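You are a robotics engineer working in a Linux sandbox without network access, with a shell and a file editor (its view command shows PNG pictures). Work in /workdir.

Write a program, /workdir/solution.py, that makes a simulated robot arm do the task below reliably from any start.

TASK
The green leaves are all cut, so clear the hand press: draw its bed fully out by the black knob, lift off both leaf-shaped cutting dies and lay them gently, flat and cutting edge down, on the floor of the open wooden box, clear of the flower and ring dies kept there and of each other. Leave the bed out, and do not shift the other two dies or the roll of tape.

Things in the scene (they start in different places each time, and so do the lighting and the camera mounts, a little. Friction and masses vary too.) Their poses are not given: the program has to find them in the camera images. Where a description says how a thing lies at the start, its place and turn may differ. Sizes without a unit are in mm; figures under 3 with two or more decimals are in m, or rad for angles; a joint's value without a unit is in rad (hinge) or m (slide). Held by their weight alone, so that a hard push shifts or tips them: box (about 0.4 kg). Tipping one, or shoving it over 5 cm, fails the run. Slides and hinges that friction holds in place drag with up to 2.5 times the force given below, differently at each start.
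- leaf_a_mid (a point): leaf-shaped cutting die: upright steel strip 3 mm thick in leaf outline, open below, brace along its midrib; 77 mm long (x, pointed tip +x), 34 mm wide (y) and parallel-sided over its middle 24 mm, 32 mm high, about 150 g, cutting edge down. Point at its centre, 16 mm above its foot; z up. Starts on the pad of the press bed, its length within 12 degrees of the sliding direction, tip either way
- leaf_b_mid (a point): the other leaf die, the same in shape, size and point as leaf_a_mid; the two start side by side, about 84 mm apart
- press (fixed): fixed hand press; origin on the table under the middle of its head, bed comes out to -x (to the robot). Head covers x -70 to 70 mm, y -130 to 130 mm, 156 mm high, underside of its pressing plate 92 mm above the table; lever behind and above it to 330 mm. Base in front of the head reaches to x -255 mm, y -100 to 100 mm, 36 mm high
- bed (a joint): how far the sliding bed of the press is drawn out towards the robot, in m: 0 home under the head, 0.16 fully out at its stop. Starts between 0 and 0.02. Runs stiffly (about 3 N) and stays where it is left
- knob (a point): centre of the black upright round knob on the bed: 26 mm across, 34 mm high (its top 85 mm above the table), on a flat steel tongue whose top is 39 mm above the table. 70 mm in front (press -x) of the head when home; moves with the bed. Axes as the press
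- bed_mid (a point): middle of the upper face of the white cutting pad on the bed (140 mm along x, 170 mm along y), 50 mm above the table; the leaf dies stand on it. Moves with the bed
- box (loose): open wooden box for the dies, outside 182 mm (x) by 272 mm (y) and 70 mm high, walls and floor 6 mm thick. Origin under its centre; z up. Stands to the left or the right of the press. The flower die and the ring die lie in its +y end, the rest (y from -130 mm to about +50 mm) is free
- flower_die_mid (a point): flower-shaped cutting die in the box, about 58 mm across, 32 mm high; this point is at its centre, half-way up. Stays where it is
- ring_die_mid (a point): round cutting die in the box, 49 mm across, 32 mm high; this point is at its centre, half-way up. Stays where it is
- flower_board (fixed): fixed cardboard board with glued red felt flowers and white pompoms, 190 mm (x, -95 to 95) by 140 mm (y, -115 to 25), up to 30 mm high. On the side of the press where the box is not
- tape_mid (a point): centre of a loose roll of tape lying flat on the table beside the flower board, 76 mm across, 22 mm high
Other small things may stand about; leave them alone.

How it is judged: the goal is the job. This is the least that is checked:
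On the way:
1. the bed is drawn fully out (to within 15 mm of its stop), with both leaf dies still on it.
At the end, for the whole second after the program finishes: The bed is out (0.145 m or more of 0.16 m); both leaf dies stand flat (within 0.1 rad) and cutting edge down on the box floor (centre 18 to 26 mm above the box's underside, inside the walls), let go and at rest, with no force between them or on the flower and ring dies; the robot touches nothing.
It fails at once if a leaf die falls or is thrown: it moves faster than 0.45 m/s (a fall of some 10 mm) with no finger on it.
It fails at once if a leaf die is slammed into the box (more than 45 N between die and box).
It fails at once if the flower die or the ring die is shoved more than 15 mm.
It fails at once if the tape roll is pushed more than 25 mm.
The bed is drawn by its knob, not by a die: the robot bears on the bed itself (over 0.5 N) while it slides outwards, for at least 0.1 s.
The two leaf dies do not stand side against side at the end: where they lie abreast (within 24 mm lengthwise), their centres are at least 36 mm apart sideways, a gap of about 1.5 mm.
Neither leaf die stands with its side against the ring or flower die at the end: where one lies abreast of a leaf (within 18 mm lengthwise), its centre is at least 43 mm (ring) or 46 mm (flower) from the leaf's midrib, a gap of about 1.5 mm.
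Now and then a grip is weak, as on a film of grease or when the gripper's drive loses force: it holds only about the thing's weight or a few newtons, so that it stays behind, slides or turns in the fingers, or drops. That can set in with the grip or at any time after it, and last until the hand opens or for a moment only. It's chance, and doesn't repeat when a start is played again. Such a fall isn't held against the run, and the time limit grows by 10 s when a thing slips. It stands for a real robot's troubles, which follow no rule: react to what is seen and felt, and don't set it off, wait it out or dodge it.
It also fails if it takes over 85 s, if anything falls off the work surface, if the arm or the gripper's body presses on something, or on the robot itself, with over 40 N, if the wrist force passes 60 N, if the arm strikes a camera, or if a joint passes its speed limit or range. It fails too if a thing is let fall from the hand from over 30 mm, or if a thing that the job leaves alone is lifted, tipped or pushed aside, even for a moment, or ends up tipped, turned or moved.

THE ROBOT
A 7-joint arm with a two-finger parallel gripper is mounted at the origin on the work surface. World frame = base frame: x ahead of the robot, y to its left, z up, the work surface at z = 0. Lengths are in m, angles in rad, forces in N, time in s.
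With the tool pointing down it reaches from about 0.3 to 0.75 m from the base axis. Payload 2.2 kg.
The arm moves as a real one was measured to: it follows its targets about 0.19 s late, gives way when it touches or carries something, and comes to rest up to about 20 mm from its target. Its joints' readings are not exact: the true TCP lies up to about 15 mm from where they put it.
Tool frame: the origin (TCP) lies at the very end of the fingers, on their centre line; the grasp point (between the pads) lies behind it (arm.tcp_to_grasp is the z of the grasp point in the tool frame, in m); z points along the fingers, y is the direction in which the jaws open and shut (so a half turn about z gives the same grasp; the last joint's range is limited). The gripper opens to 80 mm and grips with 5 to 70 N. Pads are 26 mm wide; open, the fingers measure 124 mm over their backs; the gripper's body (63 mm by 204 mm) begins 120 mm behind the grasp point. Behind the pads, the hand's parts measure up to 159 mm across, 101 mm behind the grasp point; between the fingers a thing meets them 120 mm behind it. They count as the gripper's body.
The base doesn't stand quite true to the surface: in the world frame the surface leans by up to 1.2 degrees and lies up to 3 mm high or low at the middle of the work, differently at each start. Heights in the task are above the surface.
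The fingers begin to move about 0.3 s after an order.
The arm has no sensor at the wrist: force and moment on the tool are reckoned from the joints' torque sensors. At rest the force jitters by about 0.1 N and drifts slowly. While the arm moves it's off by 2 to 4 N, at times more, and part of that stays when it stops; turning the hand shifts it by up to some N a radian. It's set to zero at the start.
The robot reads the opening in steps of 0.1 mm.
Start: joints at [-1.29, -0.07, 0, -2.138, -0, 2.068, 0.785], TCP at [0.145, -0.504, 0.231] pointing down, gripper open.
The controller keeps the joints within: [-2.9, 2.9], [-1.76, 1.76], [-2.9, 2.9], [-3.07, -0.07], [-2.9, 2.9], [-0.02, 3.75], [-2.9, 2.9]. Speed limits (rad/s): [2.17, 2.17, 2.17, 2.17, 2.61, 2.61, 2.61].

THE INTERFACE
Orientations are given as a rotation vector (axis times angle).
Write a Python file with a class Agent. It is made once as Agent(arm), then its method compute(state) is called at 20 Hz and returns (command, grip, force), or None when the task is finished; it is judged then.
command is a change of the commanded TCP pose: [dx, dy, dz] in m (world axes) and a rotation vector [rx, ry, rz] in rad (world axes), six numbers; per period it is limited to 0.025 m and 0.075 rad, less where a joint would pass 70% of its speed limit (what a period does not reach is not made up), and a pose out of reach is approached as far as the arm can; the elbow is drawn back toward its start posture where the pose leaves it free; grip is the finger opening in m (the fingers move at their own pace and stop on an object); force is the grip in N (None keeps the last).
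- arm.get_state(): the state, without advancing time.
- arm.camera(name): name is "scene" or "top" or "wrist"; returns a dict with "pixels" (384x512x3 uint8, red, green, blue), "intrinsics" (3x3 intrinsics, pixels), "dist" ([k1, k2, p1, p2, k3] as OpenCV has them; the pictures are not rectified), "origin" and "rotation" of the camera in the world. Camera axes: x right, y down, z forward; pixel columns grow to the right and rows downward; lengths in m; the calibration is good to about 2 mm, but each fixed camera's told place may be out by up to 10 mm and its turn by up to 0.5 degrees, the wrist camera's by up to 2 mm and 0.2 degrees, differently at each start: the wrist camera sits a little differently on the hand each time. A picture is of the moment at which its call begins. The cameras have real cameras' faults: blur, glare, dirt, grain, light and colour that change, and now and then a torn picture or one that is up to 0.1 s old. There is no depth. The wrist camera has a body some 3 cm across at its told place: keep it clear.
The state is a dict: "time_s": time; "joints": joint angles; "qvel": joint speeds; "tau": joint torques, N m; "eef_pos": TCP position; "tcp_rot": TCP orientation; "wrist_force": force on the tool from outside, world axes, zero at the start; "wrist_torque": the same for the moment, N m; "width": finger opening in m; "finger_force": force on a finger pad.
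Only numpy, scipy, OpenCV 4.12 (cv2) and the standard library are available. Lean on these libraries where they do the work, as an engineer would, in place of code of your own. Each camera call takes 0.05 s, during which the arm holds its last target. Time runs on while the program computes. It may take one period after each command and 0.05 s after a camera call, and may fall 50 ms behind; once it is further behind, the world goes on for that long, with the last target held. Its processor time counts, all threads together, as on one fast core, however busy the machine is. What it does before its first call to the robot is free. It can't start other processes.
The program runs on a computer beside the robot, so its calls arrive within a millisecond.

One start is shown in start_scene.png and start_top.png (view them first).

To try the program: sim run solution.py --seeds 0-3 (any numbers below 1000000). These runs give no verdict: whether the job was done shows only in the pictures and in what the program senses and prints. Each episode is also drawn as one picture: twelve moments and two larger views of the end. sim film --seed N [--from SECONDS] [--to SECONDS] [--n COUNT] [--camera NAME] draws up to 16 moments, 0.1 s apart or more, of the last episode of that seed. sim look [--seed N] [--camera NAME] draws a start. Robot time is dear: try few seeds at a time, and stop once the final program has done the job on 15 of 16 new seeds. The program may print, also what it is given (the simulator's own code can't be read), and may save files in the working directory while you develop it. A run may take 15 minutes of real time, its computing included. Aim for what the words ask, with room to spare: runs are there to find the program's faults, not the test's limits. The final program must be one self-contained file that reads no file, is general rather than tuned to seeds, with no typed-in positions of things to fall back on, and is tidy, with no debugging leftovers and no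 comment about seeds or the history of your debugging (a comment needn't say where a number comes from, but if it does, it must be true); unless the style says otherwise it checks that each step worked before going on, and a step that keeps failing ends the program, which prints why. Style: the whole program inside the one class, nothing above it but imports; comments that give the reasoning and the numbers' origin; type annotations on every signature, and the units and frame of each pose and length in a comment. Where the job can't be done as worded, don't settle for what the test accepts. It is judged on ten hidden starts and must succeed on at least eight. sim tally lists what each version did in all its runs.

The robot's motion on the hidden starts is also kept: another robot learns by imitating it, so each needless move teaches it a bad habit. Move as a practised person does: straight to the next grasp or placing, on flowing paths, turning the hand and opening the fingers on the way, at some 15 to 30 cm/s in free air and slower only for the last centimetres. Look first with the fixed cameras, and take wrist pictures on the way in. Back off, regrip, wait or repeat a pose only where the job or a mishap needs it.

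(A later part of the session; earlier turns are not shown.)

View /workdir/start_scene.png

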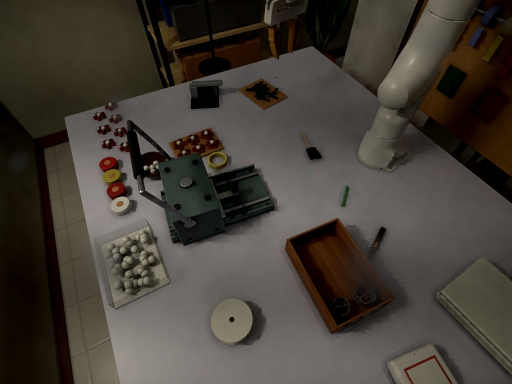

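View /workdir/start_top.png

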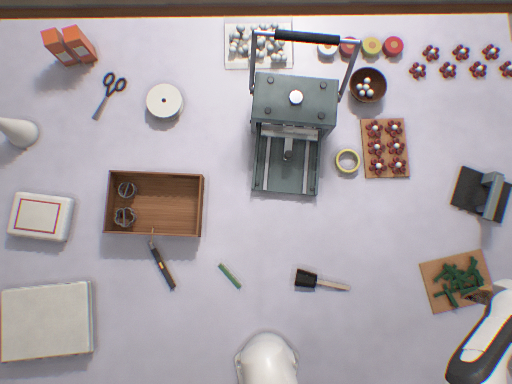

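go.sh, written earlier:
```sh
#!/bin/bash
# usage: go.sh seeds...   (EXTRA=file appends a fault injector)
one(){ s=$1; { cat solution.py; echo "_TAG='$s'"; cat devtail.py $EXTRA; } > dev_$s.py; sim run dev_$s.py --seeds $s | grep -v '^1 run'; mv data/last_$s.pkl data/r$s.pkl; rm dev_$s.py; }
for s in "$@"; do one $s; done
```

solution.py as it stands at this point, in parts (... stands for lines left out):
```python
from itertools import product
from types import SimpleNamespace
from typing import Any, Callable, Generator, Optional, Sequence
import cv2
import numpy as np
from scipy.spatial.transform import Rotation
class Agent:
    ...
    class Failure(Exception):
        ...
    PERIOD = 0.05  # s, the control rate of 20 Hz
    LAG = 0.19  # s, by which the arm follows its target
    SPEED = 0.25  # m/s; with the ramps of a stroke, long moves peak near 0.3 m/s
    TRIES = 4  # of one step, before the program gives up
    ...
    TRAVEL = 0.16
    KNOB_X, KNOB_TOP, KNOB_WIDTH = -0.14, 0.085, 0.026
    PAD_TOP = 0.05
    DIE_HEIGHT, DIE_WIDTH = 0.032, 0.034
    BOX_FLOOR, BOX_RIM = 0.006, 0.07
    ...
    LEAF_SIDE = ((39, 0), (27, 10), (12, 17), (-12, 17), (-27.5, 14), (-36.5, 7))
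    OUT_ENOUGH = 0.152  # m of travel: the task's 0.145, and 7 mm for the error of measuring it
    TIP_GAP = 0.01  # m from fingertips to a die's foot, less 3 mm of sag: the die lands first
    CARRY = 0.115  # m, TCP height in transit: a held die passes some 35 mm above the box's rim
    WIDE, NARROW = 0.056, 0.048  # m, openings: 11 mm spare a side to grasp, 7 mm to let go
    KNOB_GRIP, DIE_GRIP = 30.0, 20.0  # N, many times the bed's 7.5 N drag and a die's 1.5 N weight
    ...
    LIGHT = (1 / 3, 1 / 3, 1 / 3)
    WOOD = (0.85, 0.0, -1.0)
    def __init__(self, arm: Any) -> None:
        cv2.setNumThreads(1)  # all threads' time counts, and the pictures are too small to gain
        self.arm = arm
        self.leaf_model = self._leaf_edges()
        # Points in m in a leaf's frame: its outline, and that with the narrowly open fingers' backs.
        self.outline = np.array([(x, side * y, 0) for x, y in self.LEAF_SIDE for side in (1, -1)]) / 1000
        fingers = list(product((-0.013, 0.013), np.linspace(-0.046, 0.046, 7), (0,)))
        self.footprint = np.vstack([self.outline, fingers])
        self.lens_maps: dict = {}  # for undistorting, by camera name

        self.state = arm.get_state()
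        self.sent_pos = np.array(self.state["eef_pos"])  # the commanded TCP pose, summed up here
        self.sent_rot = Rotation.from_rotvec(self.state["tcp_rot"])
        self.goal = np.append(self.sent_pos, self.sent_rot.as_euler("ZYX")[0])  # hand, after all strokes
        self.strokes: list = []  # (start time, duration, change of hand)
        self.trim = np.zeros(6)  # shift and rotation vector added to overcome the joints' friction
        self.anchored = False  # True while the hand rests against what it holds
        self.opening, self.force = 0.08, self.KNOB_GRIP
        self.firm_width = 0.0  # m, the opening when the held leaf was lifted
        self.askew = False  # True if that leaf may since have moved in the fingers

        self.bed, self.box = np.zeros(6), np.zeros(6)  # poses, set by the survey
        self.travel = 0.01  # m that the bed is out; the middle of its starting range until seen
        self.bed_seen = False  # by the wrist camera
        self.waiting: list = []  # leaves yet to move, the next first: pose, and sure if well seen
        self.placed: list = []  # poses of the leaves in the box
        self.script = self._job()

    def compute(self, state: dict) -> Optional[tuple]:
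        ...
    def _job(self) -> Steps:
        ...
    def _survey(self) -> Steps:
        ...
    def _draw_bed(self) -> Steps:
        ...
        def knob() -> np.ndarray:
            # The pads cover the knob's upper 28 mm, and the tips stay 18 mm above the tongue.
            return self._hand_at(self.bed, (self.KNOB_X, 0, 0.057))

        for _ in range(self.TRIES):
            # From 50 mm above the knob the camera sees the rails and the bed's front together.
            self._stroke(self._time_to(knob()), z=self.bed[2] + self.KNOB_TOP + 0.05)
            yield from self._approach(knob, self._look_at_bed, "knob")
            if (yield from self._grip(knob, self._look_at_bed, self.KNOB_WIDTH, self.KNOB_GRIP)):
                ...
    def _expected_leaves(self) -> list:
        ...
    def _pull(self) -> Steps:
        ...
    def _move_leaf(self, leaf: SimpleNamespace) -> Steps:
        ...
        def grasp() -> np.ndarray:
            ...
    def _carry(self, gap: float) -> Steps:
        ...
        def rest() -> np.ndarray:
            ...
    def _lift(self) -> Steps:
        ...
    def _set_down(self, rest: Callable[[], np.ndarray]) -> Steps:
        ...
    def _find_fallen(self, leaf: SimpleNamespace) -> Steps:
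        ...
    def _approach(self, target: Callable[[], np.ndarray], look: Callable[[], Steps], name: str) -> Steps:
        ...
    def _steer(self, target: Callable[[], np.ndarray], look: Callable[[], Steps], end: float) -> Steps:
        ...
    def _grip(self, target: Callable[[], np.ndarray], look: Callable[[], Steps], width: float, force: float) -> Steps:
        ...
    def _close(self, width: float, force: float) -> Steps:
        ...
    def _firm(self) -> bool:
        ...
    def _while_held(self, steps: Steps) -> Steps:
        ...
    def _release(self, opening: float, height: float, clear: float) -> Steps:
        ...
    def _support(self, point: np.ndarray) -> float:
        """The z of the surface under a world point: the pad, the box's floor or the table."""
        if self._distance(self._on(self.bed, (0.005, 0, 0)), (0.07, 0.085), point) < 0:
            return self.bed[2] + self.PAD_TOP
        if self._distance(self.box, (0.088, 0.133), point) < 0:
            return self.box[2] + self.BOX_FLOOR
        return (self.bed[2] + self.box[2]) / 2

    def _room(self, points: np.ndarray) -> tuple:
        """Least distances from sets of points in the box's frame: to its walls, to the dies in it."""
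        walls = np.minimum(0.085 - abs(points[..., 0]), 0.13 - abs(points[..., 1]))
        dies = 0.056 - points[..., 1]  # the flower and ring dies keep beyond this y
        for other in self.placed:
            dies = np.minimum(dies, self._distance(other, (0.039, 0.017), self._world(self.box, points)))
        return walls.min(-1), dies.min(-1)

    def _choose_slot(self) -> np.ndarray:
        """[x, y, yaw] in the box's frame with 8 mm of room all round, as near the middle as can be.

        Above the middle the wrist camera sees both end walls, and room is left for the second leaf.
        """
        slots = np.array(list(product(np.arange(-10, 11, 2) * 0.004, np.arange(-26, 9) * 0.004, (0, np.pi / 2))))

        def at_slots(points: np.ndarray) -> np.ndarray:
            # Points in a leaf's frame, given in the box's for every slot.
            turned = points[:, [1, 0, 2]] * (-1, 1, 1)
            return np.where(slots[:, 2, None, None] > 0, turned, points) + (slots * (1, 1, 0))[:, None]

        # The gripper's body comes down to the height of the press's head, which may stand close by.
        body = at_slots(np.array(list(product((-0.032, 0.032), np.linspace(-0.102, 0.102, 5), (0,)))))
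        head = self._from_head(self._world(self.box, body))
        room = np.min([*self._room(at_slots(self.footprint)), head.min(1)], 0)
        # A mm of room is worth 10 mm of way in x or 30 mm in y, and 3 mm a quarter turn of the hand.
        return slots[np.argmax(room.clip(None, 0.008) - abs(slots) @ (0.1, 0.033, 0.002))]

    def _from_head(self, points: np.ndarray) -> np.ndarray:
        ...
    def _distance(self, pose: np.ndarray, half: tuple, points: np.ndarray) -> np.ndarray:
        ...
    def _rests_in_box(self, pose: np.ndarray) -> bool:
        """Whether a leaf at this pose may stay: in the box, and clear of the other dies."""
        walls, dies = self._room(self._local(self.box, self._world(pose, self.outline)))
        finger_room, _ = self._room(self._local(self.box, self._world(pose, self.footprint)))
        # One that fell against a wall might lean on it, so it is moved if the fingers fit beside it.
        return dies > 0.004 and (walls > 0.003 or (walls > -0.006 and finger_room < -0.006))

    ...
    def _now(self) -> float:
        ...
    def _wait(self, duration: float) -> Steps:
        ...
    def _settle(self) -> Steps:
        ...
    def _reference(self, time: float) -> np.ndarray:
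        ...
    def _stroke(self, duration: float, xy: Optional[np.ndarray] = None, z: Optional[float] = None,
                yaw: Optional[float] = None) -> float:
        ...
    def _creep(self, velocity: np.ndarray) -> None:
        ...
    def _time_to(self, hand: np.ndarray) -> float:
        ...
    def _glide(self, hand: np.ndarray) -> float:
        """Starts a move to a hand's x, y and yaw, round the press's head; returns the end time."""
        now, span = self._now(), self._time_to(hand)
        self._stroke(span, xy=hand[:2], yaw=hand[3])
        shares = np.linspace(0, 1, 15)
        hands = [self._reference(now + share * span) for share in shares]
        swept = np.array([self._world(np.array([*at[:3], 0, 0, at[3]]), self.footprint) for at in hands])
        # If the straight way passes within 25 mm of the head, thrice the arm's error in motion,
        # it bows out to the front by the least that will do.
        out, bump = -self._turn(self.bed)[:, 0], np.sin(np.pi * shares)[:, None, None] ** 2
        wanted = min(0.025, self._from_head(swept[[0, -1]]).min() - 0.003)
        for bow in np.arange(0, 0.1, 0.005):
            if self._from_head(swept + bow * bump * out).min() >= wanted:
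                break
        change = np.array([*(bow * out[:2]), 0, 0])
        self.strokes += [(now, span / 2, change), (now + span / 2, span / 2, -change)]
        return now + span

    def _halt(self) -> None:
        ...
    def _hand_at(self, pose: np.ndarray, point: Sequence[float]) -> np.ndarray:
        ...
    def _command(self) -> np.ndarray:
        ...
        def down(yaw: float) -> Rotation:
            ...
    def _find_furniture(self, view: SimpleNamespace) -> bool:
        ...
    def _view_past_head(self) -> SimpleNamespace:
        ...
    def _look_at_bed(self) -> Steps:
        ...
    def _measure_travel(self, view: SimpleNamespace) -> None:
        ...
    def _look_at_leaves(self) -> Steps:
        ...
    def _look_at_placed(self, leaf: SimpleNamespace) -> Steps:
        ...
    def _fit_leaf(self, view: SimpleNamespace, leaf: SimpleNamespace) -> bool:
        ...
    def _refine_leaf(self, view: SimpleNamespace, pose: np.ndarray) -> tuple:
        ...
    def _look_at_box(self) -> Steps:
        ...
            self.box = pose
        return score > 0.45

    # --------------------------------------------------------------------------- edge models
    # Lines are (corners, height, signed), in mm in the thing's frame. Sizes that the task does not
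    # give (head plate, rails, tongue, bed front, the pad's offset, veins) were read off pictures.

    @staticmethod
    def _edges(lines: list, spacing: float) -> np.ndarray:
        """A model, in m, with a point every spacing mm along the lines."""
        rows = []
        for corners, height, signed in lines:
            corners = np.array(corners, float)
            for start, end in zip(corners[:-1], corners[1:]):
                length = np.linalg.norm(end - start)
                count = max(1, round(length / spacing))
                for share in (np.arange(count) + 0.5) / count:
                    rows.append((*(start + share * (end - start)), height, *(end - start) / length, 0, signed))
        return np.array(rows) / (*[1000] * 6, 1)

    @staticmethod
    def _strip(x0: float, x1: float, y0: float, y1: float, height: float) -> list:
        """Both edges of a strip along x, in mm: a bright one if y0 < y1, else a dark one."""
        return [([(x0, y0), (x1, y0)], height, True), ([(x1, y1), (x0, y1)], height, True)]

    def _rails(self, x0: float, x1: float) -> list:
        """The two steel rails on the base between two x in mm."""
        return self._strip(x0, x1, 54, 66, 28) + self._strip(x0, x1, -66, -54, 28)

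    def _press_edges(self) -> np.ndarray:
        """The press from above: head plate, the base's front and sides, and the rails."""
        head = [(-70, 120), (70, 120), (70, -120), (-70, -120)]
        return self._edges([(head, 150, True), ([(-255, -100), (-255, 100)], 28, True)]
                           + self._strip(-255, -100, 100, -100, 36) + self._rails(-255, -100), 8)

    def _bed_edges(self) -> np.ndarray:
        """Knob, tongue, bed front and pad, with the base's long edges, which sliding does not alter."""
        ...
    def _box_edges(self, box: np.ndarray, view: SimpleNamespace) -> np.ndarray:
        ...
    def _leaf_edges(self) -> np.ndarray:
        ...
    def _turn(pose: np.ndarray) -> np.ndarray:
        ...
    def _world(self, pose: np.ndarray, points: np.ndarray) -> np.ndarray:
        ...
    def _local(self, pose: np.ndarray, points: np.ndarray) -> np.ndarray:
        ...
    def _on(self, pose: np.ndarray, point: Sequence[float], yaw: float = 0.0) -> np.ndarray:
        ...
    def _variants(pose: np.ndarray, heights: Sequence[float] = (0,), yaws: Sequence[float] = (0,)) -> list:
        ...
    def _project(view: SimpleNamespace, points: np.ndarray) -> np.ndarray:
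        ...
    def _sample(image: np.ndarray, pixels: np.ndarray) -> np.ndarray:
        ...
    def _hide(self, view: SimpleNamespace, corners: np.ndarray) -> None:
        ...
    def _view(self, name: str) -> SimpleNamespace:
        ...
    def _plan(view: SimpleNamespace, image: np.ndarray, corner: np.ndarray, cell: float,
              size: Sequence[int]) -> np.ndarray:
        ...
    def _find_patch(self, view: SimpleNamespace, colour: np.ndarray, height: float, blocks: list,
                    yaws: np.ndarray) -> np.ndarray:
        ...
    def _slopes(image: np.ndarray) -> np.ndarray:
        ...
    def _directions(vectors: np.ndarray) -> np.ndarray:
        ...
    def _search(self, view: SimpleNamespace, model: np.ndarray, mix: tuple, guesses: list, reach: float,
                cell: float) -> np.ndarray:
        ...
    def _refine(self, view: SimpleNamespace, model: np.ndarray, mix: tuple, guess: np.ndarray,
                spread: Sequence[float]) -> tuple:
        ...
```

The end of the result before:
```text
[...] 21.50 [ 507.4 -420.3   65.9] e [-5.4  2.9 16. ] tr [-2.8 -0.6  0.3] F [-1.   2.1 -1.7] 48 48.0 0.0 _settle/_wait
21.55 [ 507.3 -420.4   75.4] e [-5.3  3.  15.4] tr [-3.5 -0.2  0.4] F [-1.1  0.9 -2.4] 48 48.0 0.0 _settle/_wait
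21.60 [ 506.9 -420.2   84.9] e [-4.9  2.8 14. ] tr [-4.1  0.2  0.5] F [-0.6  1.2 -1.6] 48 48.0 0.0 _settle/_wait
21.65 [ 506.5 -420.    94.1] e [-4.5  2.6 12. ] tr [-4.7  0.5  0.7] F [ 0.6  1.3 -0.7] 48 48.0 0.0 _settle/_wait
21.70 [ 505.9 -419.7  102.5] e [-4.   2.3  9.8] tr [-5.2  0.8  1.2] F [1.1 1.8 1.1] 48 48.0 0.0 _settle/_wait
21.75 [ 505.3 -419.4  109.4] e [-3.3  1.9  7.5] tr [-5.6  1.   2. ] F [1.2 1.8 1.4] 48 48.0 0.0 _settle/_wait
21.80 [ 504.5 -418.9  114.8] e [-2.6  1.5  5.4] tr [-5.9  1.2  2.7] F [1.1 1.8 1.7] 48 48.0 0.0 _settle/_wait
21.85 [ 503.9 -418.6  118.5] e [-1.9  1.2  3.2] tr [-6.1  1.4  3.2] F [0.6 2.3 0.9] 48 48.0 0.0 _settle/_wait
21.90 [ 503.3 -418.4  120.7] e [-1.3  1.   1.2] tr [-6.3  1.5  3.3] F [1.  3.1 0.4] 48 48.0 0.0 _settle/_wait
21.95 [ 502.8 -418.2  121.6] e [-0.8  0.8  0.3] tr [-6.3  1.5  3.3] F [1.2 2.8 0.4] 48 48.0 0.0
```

```bash
cd /workdir && cat > wall.py <<'E'
import pickle,sys,numpy as np
from solution import Agent
from scipy.spatial.transform import Rotation as R
np.set_printoptions(precision=1,suppress=True,linewidth=220)
A=Agent.__new__(Agent)
for s in sys.argv[1:]:
    log,pics,fits=pickle.load(open(f'data/r{s}.pkl','rb'))
    rel=[i for i in range(1,len(log)) if log[i][4]==0.048 and log[i-1][4]==0 and '_release' in log[i][5]]
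    for i in rel:
        t=log[i][0]['time_s']
        b=[f for f in fits if f[1]=='_look_at_box' and pics[f[0]][1]['time_s']<t and f[5]>.45]
        if not b: continue
        box=b[-1][4]; st=log[i+5][0]
        seg=[l[0] for l in log[i+5:i+18]]
        ff=max([q['finger_force'] for q in seg if q['width']>0.037]+[0])
        w=[q['width'] for q in seg if q['width']>0.037 and q['finger_force']>0.3]
        z=R.from_rotvec(st['tcp_rot']).apply([0,0,-1])
        print(s,'side',int(np.sign(box[1])),'tcp in box',A._local(box,st['eef_pos'])*1e3,'lean',(z@A._turn(box))[:2]*1e3,'ff %.1f'%ff,'w',np.array(w[:1])*1e3,'last fits y',np.array([A._local(box,f[4][:3])[1] for f in b[-3:]])*1e3)
E
python3 wall.py 50 51 52 53 30 31 32 33 34 35 36 37 38 39 40 41 42 43; grep -rn "tcp_to_grasp" *.py *.txt 2>/dev/null | head
```

```bash
cd /workdir && python3 show.py 51 f 18.5 23
```

View /workdir/w.png

```text
50 side 1 tcp in box [ 3.1  1.  13. ] lean [0.4 4.1] ff 0.0 w [] last fits y [0.1 0.2 0. ]
50 side 1 tcp in box [  2.1 -71.5  12.6] lean [-0.9  2.4] ff 0.0 w [] last fits y [0.9 1.1 0. ]
51 side -1 tcp in box [ 3.2 -2.9 13.9] lean [-2.2 -0. ] ff 0.0 w [] last fits y [-0.3  0.5  0. ]
51 side -1 tcp in box [  3.5 -79.2  14.6] lean [-3.6 -0.1] ff 1.6 w [43.5] last fits y [ 0.3 -0.   0. ]
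52 side 1 tcp in box [ 4.   2.2 13.9] lean [-4.8  2.9] ff 0.0 w [] last fits y [-3.8  0.3  0. ]
52 side 1 tcp in box [  3.2 -70.1  12.9] lean [-1.2  0.7] ff 0.0 w [] last fits y [-0.1 -1.4  0. ]
53 side -1 tcp in box [ 4.3 -2.5 15. ] lean [-3.4 -3. ] ff 0.0 w [] last fits y [2.3 1.5 0. ]
53 side -1 tcp in box [  4.2 -77.9  13.7] lean [-4.6 -4.7] ff 0.7 w [46.4] last fits y [ 1.5 -3.9  0. ]
30 side -1 tcp in box [ 3.4 -2.7 13.3] lean [-1.5 -4. ] ff 0.0 w [] last fits y [0.9 0.4 0. ]
30 side -1 tcp in box [  2.1 -78.5  17.2] lean [ 6.  -6.9] ff 1.8 w [46.3] last fits y [-0.2  0.5  0. ]
31 side 1 tcp in box [ 4.1  2.2 13.6] lean [-7.9  5. ] ff 0.0 w [] last fits y [ 1.  -0.6  0. ]
31 side 1 tcp in box [  3.3 -69.7  11.6] lean [-3.   1.3] ff 0.0 w [] last fits y [1.1 1.3 0. ]
32 side 1 tcp in box [ 4.1  2.5 13.9] lean [-5.3  1.7] ff 0.0 w [] last fits y [-2.6 -1.8  0. ]
32 side 1 tcp in box [  3.  -66.1  11.2] lean [-3.3 -0.3] ff 0.0 w [] last fits y [4. 0. 0.]
33 side 1 tcp in box [ 2.9  1.  20.3] lean [-0.3  0.9] ff 0.0 w [] last fits y [-1.6  5.2  0. ]
33 side 1 tcp in box [  18.4 -336.5  115.7] lean [-17.3  -7.6] ff 0.5 w [41.1] last fits y [-1.6  5.2  0. ]
33 side 1 tcp in box [  1.4 -71.8  17.9] lean [-3.   2.6] ff 0.0 w [] last fits y [-2.9 -6.6  0. ]
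34 side -1 tcp in box [ 3.6 -2.6 12.7] lean [-8.1 -4.8] ff 0.0 w [] last fits y [3.8 1.7 0. ]
34 side -1 tcp in box [  2.5 -77.3  13.1] lean [-11.1  -8.5] ff 0.6 w [47.4] last fits y [ 1.4 -2.5  0. ]
35 side 1 tcp in box [ 1.5  1.3 31.5] lean [5.6 6.4] ff 0.0 w [] last fits y [-1.2  0.   0. ]
35 side 1 tcp in box [  0.4 -73.   -0.4] lean [-3.   2.6] ff 0.0 w [] last fits y [-2.6 -1.4  0. ]
36 side -1 tcp in box [ 4.5 -2.8 15.5] lean [-4.3 -3.5] ff 0.0 w [] last fits y [1.6 1.3 0. ]
36 side -1 tcp in box [  3.3 -77.6  13.4] lean [-5.1 -6.2] ff 1.0 w [46.3] last fits y [-1.  -1.1  0. ]
37 side 1 tcp in box [ 4.   2.4 13.5] lean [-6.7  2.4] ff 0.0 w [] last fits y [-1.4  1.3  0. ]
37 side 1 tcp in box [  3.4 -65.9  12.3] lean [-3.9 -0.1] ff 0.0 w [] last fits y [-0.3 -1.2  0. ]
38 side 1 tcp in box [ 5.3  1.7 12.5] lean [-5.9  3.4] ff 0.0 w [] last fits y [-1.1  0.6  0. ]
38 side 1 tcp in box [ -17.7 -373.7  112.3] lean [-15.   -8.5] ff 0.0 w [] last fits y [-1.1  0.6  0. ]
38 side 1 tcp in box [  3.5 -71.1  12.3] lean [0.2 2.4] ff 0.0 w [] last fits y [-0.2 -0.7  0. ]
39 side 1 tcp in box [ 3.8  2.2 12.6] lean [-1.2  3.5] ff 0.0 w [] last fits y [-4.2 -0.7  0. ]
39 side 1 tcp in box [  3.8 -69.7  11.8] lean [-1.1  0.9] ff 0.0 w [] last fits y [0.7 1.  0. ]
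40 side 1 tcp in box [ 4.3  1.7 14.1] lean [-7.2  3. ] ff 0.0 w [] last fits y [-0.4 -2.3  0. ]
40 side 1 tcp in box [  2.2 -67.2  19.3] lean [3.9 2.6] ff 0.0 w [] last fits y [-13.2   2.9   0. ]
41 side 1 tcp in box [ 4.7  1.9 14.5] lean [-0.4  2.2] ff 0.0 w [] last fits y [4.7 4.3 0. ]
41 side 1 tcp in box [  3.7 -71.1  12.4] lean [1.5 0.6] ff 0.0 w [] last fits y [ 0.1 -0.1  0. ]
42 side 1 tcp in box [ 3.7  1.8 12.4] lean [-2.9  1.9] ff 0.0 w [] last fits y [-3.8 -2.4  0. ]
42 side 1 tcp in box [  1.1 -71.4  11.8] lean [-0.9  0.3] ff 0.0 w [] last fits y [ 0.7 -0.9  0. ]
43 side -1 tcp in box [ 1.2 -0.1 18. ] lean [-5.5 -6.4] ff 0.0 w [] last fits y [2.5 4.8 0. ]
43 side -1 tcp in box [  4.1 -74.9  21.7] lean [-2.5 -5.2] ff 1.2 w [46.4] last fits y [-2.9 -0.6  0. ]
devtail.py:6:    def __init__(s, arm): s.arm=arm; s.pics=[]; s.tcp_to_grasp=arm.tcp_to_grasp
```

```text
16 18.65 _look_at_box [ 488.1 -339.6    5.4   -0.1   -5.8  143.6] 0.94 trav 160
17 19.05 _look_at_box [ 487.3 -339.7    5.4   -0.1   -5.7  147.2] 0.87 trav 160
18 21.35 _refine_leaf [ 500.7 -418.6   12.9    0.    -0.   160.8] 0.89 trav 160
slow [(0.0, 0.215), (2.5, 0.065), (7.75, 0.086), (7.85, 0.08)]
```

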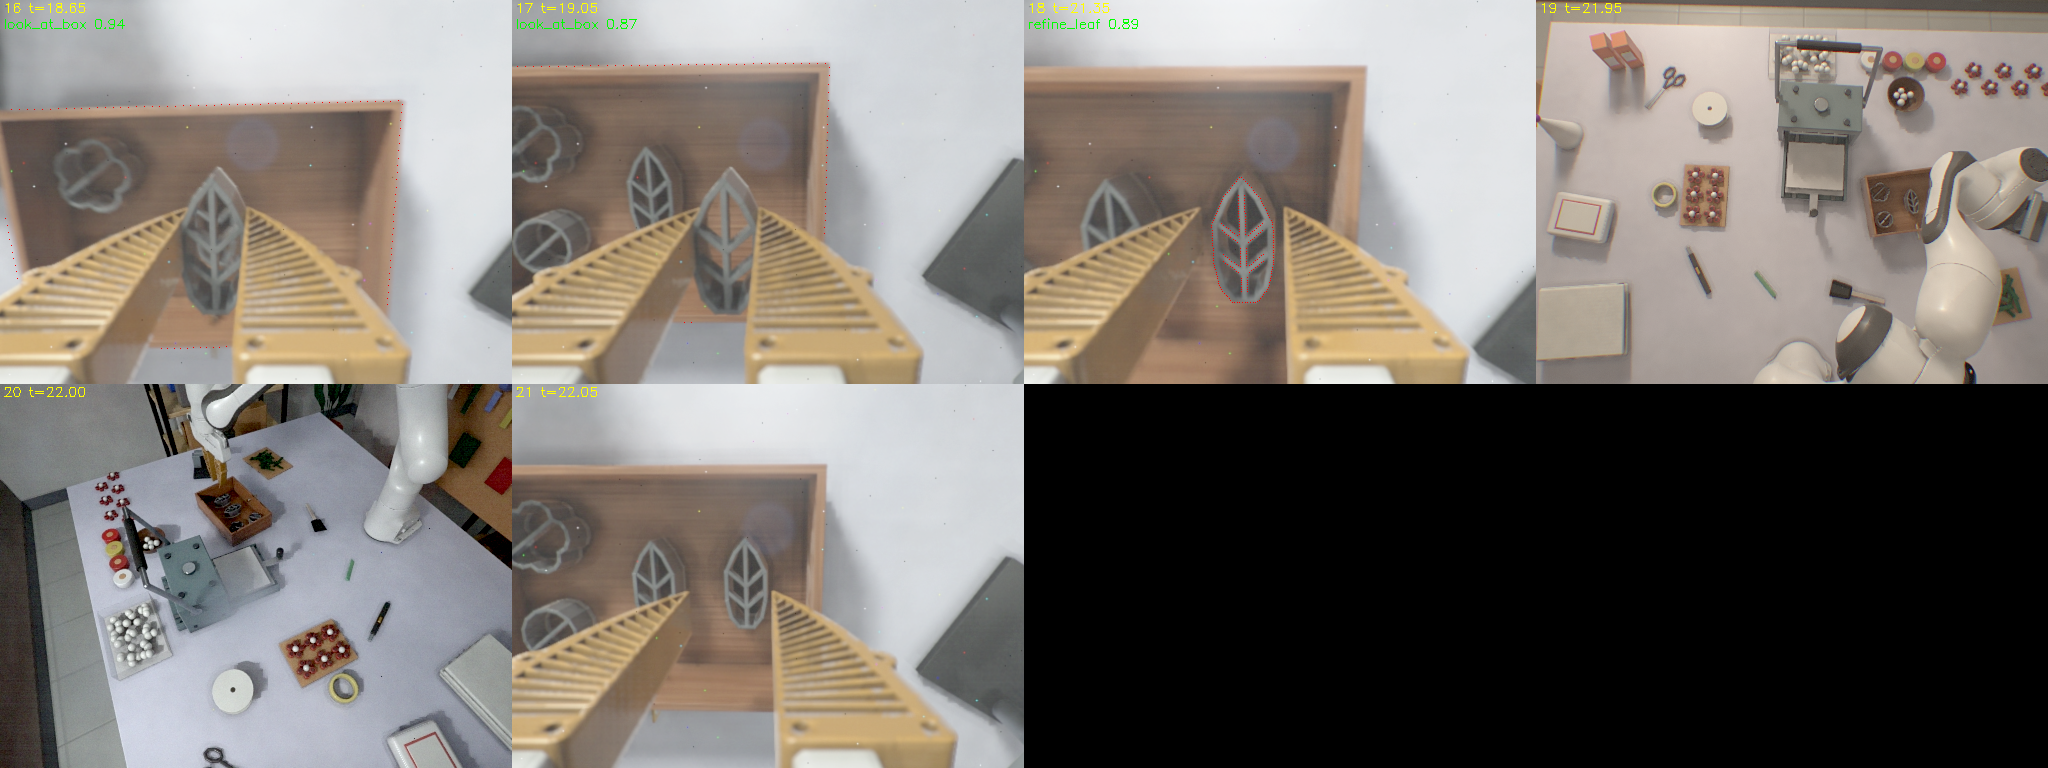

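```bash
cd /workdir && cp solution.py v46.py && python3 - <<'E'
s=open('solution.py').read()
def rep(a,b):
    global s
    assert s.count(a)==1,a
    s=s.replace(a,b)
rep('''        # Points in m in a leaf's frame: its outline, and that with the narrowly open fingers' backs.
        self.outline = np.array([(x, side * y, 0) for x, y in self.LEAF_SIDE for side in (1, -1)]) / 1000
        fingers = list(product((-0.013, 0.013), np.linspace(-0.046, 0.046, 7), (0,)))
        self.footprint = np.vstack([self.outline, fingers])
''','''        # Points in m in a leaf's frame: its outline, and that with the narrowly open fingers' backs.
        # The fingers are wedges: 30 mm thick, as measured, at the box's rim, and under 18 at a die's top.
        self.outline = np.array([(x, side * y, 0) for x, y in self.LEAF_SIDE for side in (1, -1)]) / 1000
        fingers = np.array(list(product((-0.013, 0.013), np.linspace(-1, 1, 7), (0,))))
        self.high_footprint = np.vstack([self.outline, fingers * (1, self.NARROW / 2 + 0.03, 1)])
        self.low_footprint = np.vstack([self.outline, fingers * (1, self.NARROW / 2 + 0.018, 1)])
''')
rep('''    def _room(self, points: np.ndarray) -> tuple:
        """Least distances from sets of points in the box's frame: to its walls, to the dies in it."""
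        walls = np.minimum(0.085 - abs(points[..., 0]), 0.13 - abs(points[..., 1]))
        dies = 0.056 - points[..., 1]  # the flower and ring dies keep beyond this y
        for other in self.placed:
            dies = np.minimum(dies, self._distance(other, (0.039, 0.017), self._world(self.box, points)))
        return walls.min(-1), dies.min(-1)
''','''    @staticmethod
    def _from_walls(points: np.ndarray) -> np.ndarray:
        """Least distances from sets of points in the box's frame to its walls; negative outside."""
        return np.minimum(0.085 - abs(points[..., 0]), 0.13 - abs(points[..., 1])).min(-1)

    def _from_dies(self, points: np.ndarray) -> np.ndarray:
        """Least distances from sets of points in the box's frame to the dies in it."""
        dies = 0.056 - points[..., 1]  # the flower and ring dies keep beyond this y
        for other in self.placed:
            dies = np.minimum(dies, self._distance(other, (0.039, 0.017), self._world(self.box, points)))
        return dies.min(-1)
''')
rep('''        """[x, y, yaw] in the box's frame with 8 mm of room all round, as near the middle as can be.

        Above the middle the wrist camera sees both end walls, and room is left for the second leaf.
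        """
        slots = np.array(list(product(np.arange(-10, 11, 2) * 0.004, np.arange(-26, 9) * 0.004, (0, np.pi / 2))))
''','''        """[x, y, yaw] in the box's frame with 10 mm of room all round, as far towards +y as can be.

        That leaves most room for the second leaf, and from there the wrist camera sees both end walls.
        """
        slots = np.array(list(product(np.arange(-5, 6) * 0.008, np.arange(-50, 5) * 0.002, (0, np.pi / 2))))
''')
rep('''        room = np.min([*self._room(at_slots(self.footprint)), head.min(1)], 0)
        # A mm of room is worth 10 mm of way in x or 30 mm in y, and 3 mm a quarter turn of the hand.
        return slots[np.argmax(room.clip(None, 0.008) - abs(slots) @ (0.1, 0.033, 0.002))]
''','''        room = np.min([self._from_walls(at_slots(self.high_footprint)),
                       self._from_dies(at_slots(self.low_footprint)), head.min(1)], 0)
        # A mm of room is worth 10 mm of way in x or 30 mm in y, and 3 mm a quarter turn of the hand.
        cost = 0.1 * abs(slots[:, 0]) - 0.033 * slots[:, 1] + 0.002 * slots[:, 2]
        return slots[np.argmax(room.clip(None, 0.01) - cost)]
''')
rep('''        walls, dies = self._room(self._local(self.box, self._world(pose, self.outline)))
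        finger_room, _ = self._room(self._local(self.box, self._world(pose, self.footprint)))
''','''        outline = self._local(self.box, self._world(pose, self.outline))
        walls, dies = self._from_walls(outline), self._from_dies(outline)
        finger_room = self._from_walls(self._local(self.box, self._world(pose, self.high_footprint)))
''')
rep("at[3]]), self.footprint) for at in hands])","at[3]]), self.high_footprint) for at in hands])")
open('solution.py','w').write(s)
E
grep -n "footprint\|_room(" solution.py; awk 'length>120' solution.py
cat > slot.py <<'E'
import pickle,sys,time,numpy as np,glob
import solution,v46
np.set_printoptions(precision=0,suppress=True,linewidth=220)
for s in [30,31,32,34,36,37,39,40,41,42,43,50,51,52,53]:
    log,pics,fits=pickle.load(open(f'data/r{s}.pkl','rb'))
    class Arm:
        def get_state(x): return log[0][0]
    out=[]
    for M in (v46,solution):
        A=M.Agent(Arm()); A.box=[f for f in fits if f[1]=='_look_at_box' and f[5]>.45][-1][4]; A.bed=[f for f in fits if f[1]=='_look_at_bed' and f[5]>.5][-1][4]; A.travel=.16
        a=A._choose_slot(); A.placed=[A._on(A.box,(a[0]+.003,a[1]+.0025*np.sign(A.box[1]),0),a[2])]
        t=time.process_time(); b=A._choose_slot(); t=time.process_time()-t
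        out+= [a*(1e3,1e3,57.3),b*(1e3,1e3,57.3),'%.0fms'%(t*1e3)]
    print(s,int(np.sign(A.box[1])),*out)
E
python3 slot.py
```

```text
63:        self.high_footprint = np.vstack([self.outline, fingers * (1, self.NARROW / 2 + 0.03, 1)])
64:        self.low_footprint = np.vstack([self.outline, fingers * (1, self.NARROW / 2 + 0.018, 1)])
421:        room = np.min([self._from_walls(at_slots(self.high_footprint)),
422:                       self._from_dies(at_slots(self.low_footprint)), head.min(1)], 0)
440:        finger_room = self._from_walls(self._local(self.box, self._world(pose, self.high_footprint)))
495:        swept = np.array([self._world(np.array([*at[:3], 0, 0, at[3]]), self.high_footprint) for at in hands])
Traceback (most recent call last):
  File "/workdir/slot.py", line 10, in <module>
    A=M.Agent(Arm()); A.box=[f for f in fits if f[1]=='_look_at_box' and f[5]>.45][-1][4]; A.bed=[f for f in fits if f[1]=='_look_at_bed' and f[5]>.5][-1][4]; A.travel=.16
                                                                                                 ~~~~~~~~~~~~~~~~~~~~~~~~~~~~~~~~~~~~~~~~~~~~~~~~~~~~~^^^^
IndexError: list index out of range
```

```bash
cd /workdir && sed -i "s/f\[1\]=='_look_at_bed' and/'bed' in f[1] and/" slot.py && python3 slot.py
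```

```text
30 -1 [0. 0. 0.] [  0. -76.   0.] 14ms [0. 4. 0.] [  0. -66.   0.] 23ms
31 1 [0. 0. 0.] [  0. -72.   0.] 10ms [0. 4. 0.] [  0. -64.   0.] 17ms
32 1 [0. 0. 0.] [  0. -72.   0.] 10ms [0. 4. 0.] [  0. -64.   0.] 18ms
34 -1 [0. 0. 0.] [  0. -76.   0.] 11ms [0. 4. 0.] [  0. -66.   0.] 19ms
36 -1 [0. 0. 0.] [  0. -76.   0.] 11ms [0. 4. 0.] [  0. -66.   0.] 18ms
37 1 [0. 0. 0.] [  0. -72.   0.] 11ms [0. 4. 0.] [  0. -64.   0.] 19ms
39 1 [0. 0. 0.] [  0. -72.   0.] 11ms [0. 4. 0.] [  0. -64.   0.] 19ms
40 1 [0. 0. 0.] [  0. -72.   0.] 11ms [0. 4. 0.] [  0. -64.   0.] 19ms
41 1 [0. 0. 0.] [  0. -72.   0.] 11ms [0. 4. 0.] [  0. -64.   0.] 21ms
42 1 [0. 0. 0.] [  0. -72.   0.] 11ms [0. 4. 0.] [  0. -64.   0.] 18ms
43 -1 [0. 0. 0.] [  0. -76.   0.] 10ms [0. 4. 0.] [  0. -66.   0.] 14ms
50 1 [0. 0. 0.] [  0. -72.   0.] 10ms [0. 4. 0.] [  0. -64.   0.] 17ms
51 -1 [0. 0. 0.] [  0. -76.   0.] 9ms [0. 4. 0.] [  0. -66.   0.] 18ms
52 1 [0. 0. 0.] [  0. -72.   0.] 10ms [0. 4. 0.] [  0. -64.   0.] 17ms
53 -1 [0. 0. 0.] [  0. -76.   0.] 10ms [0. 4. 0.] [  0. -66.   0.] 17ms
```

```bash
cd /workdir && sed -i "s/# The fingers are wedges: 30 mm thick, as measured, at the box's rim, and under 18 at a die's top./# The fingers are wedges, measured as 30 mm thick at the box's rim, so under 18 at a die's top./" solution.py && sed -n 59,64p solution.py && ./go.sh 51 52 2>&1 | grep -v "^1 run"; python3 wall.py 51 52; sim tally | tail -3
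```

```text
        # Points in m in a leaf's frame: its outline, and that with the narrowly open fingers' backs.
        # The fingers are wedges, measured as 30 mm thick at the box's rim, so under 18 at a die's top.
        self.outline = np.array([(x, side * y, 0) for x, y in self.LEAF_SIDE for side in (1, -1)]) / 1000
        fingers = np.array(list(product((-0.013, 0.013), np.linspace(-1, 1, 7), (0,))))
        self.high_footprint = np.vstack([self.outline, fingers * (1, self.NARROW / 2 + 0.03, 1)])
        self.low_footprint = np.vstack([self.outline, fingers * (1, self.NARROW / 2 + 0.018, 1)])
seed 51: ran (23.35 s)
  peaks (forces smoothed over 0.04 s; joint_speed as a share of its limit): {'wrist_N': 15.07, 'joint_speed': 0.33}
  printed:
    Done: the bed is out and both leaf dies stand in the box.
seed 51 drawn, picture: /workdir/pics/film_74_51.png
seed 52: ran (23.25 s)
  peaks (forces smoothed over 0.04 s; joint_speed as a share of its limit): {'wrist_N': 14.51, 'joint_speed': 0.33}
  printed:
    Done: the bed is out and both leaf dies stand in the box.
seed 52 drawn, picture: /workdir/pics/film_75_52.png
51 side -1 tcp in box [ 3.1  1.2 13.9] lean [-2.4 -0.1] ff 0.0 w [] last fits y [-0.   0.9  0. ]
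51 side -1 tcp in box [  3.6 -69.4  14.5] lean [-4.5  0.8] ff 0.0 w [] last fits y [ 0.5 -0.   0. ]
52 side 1 tcp in box [ 4.   6.3 13.9] lean [-4.4  2.9] ff 0.0 w [] last fits y [-3.8 -3.5  0. ]
52 side 1 tcp in box [  3.4 -62.   12.9] lean [-0.9  0.7] ff 0.0 w [] last fits y [ 0.1 -2.   0. ]
version 47, dev_51.py: 1 runs, on seeds 51; peak wrist force 15 N, highest fall 0 mm, largest shift of a thing to be left alone 0 mm
version 48, dev_52.py: 1 runs, on seeds 52; peak wrist force 14 N, highest fall 0 mm, largest shift of a thing to be left alone 0 mm
The program as it stands hasn't run.
```

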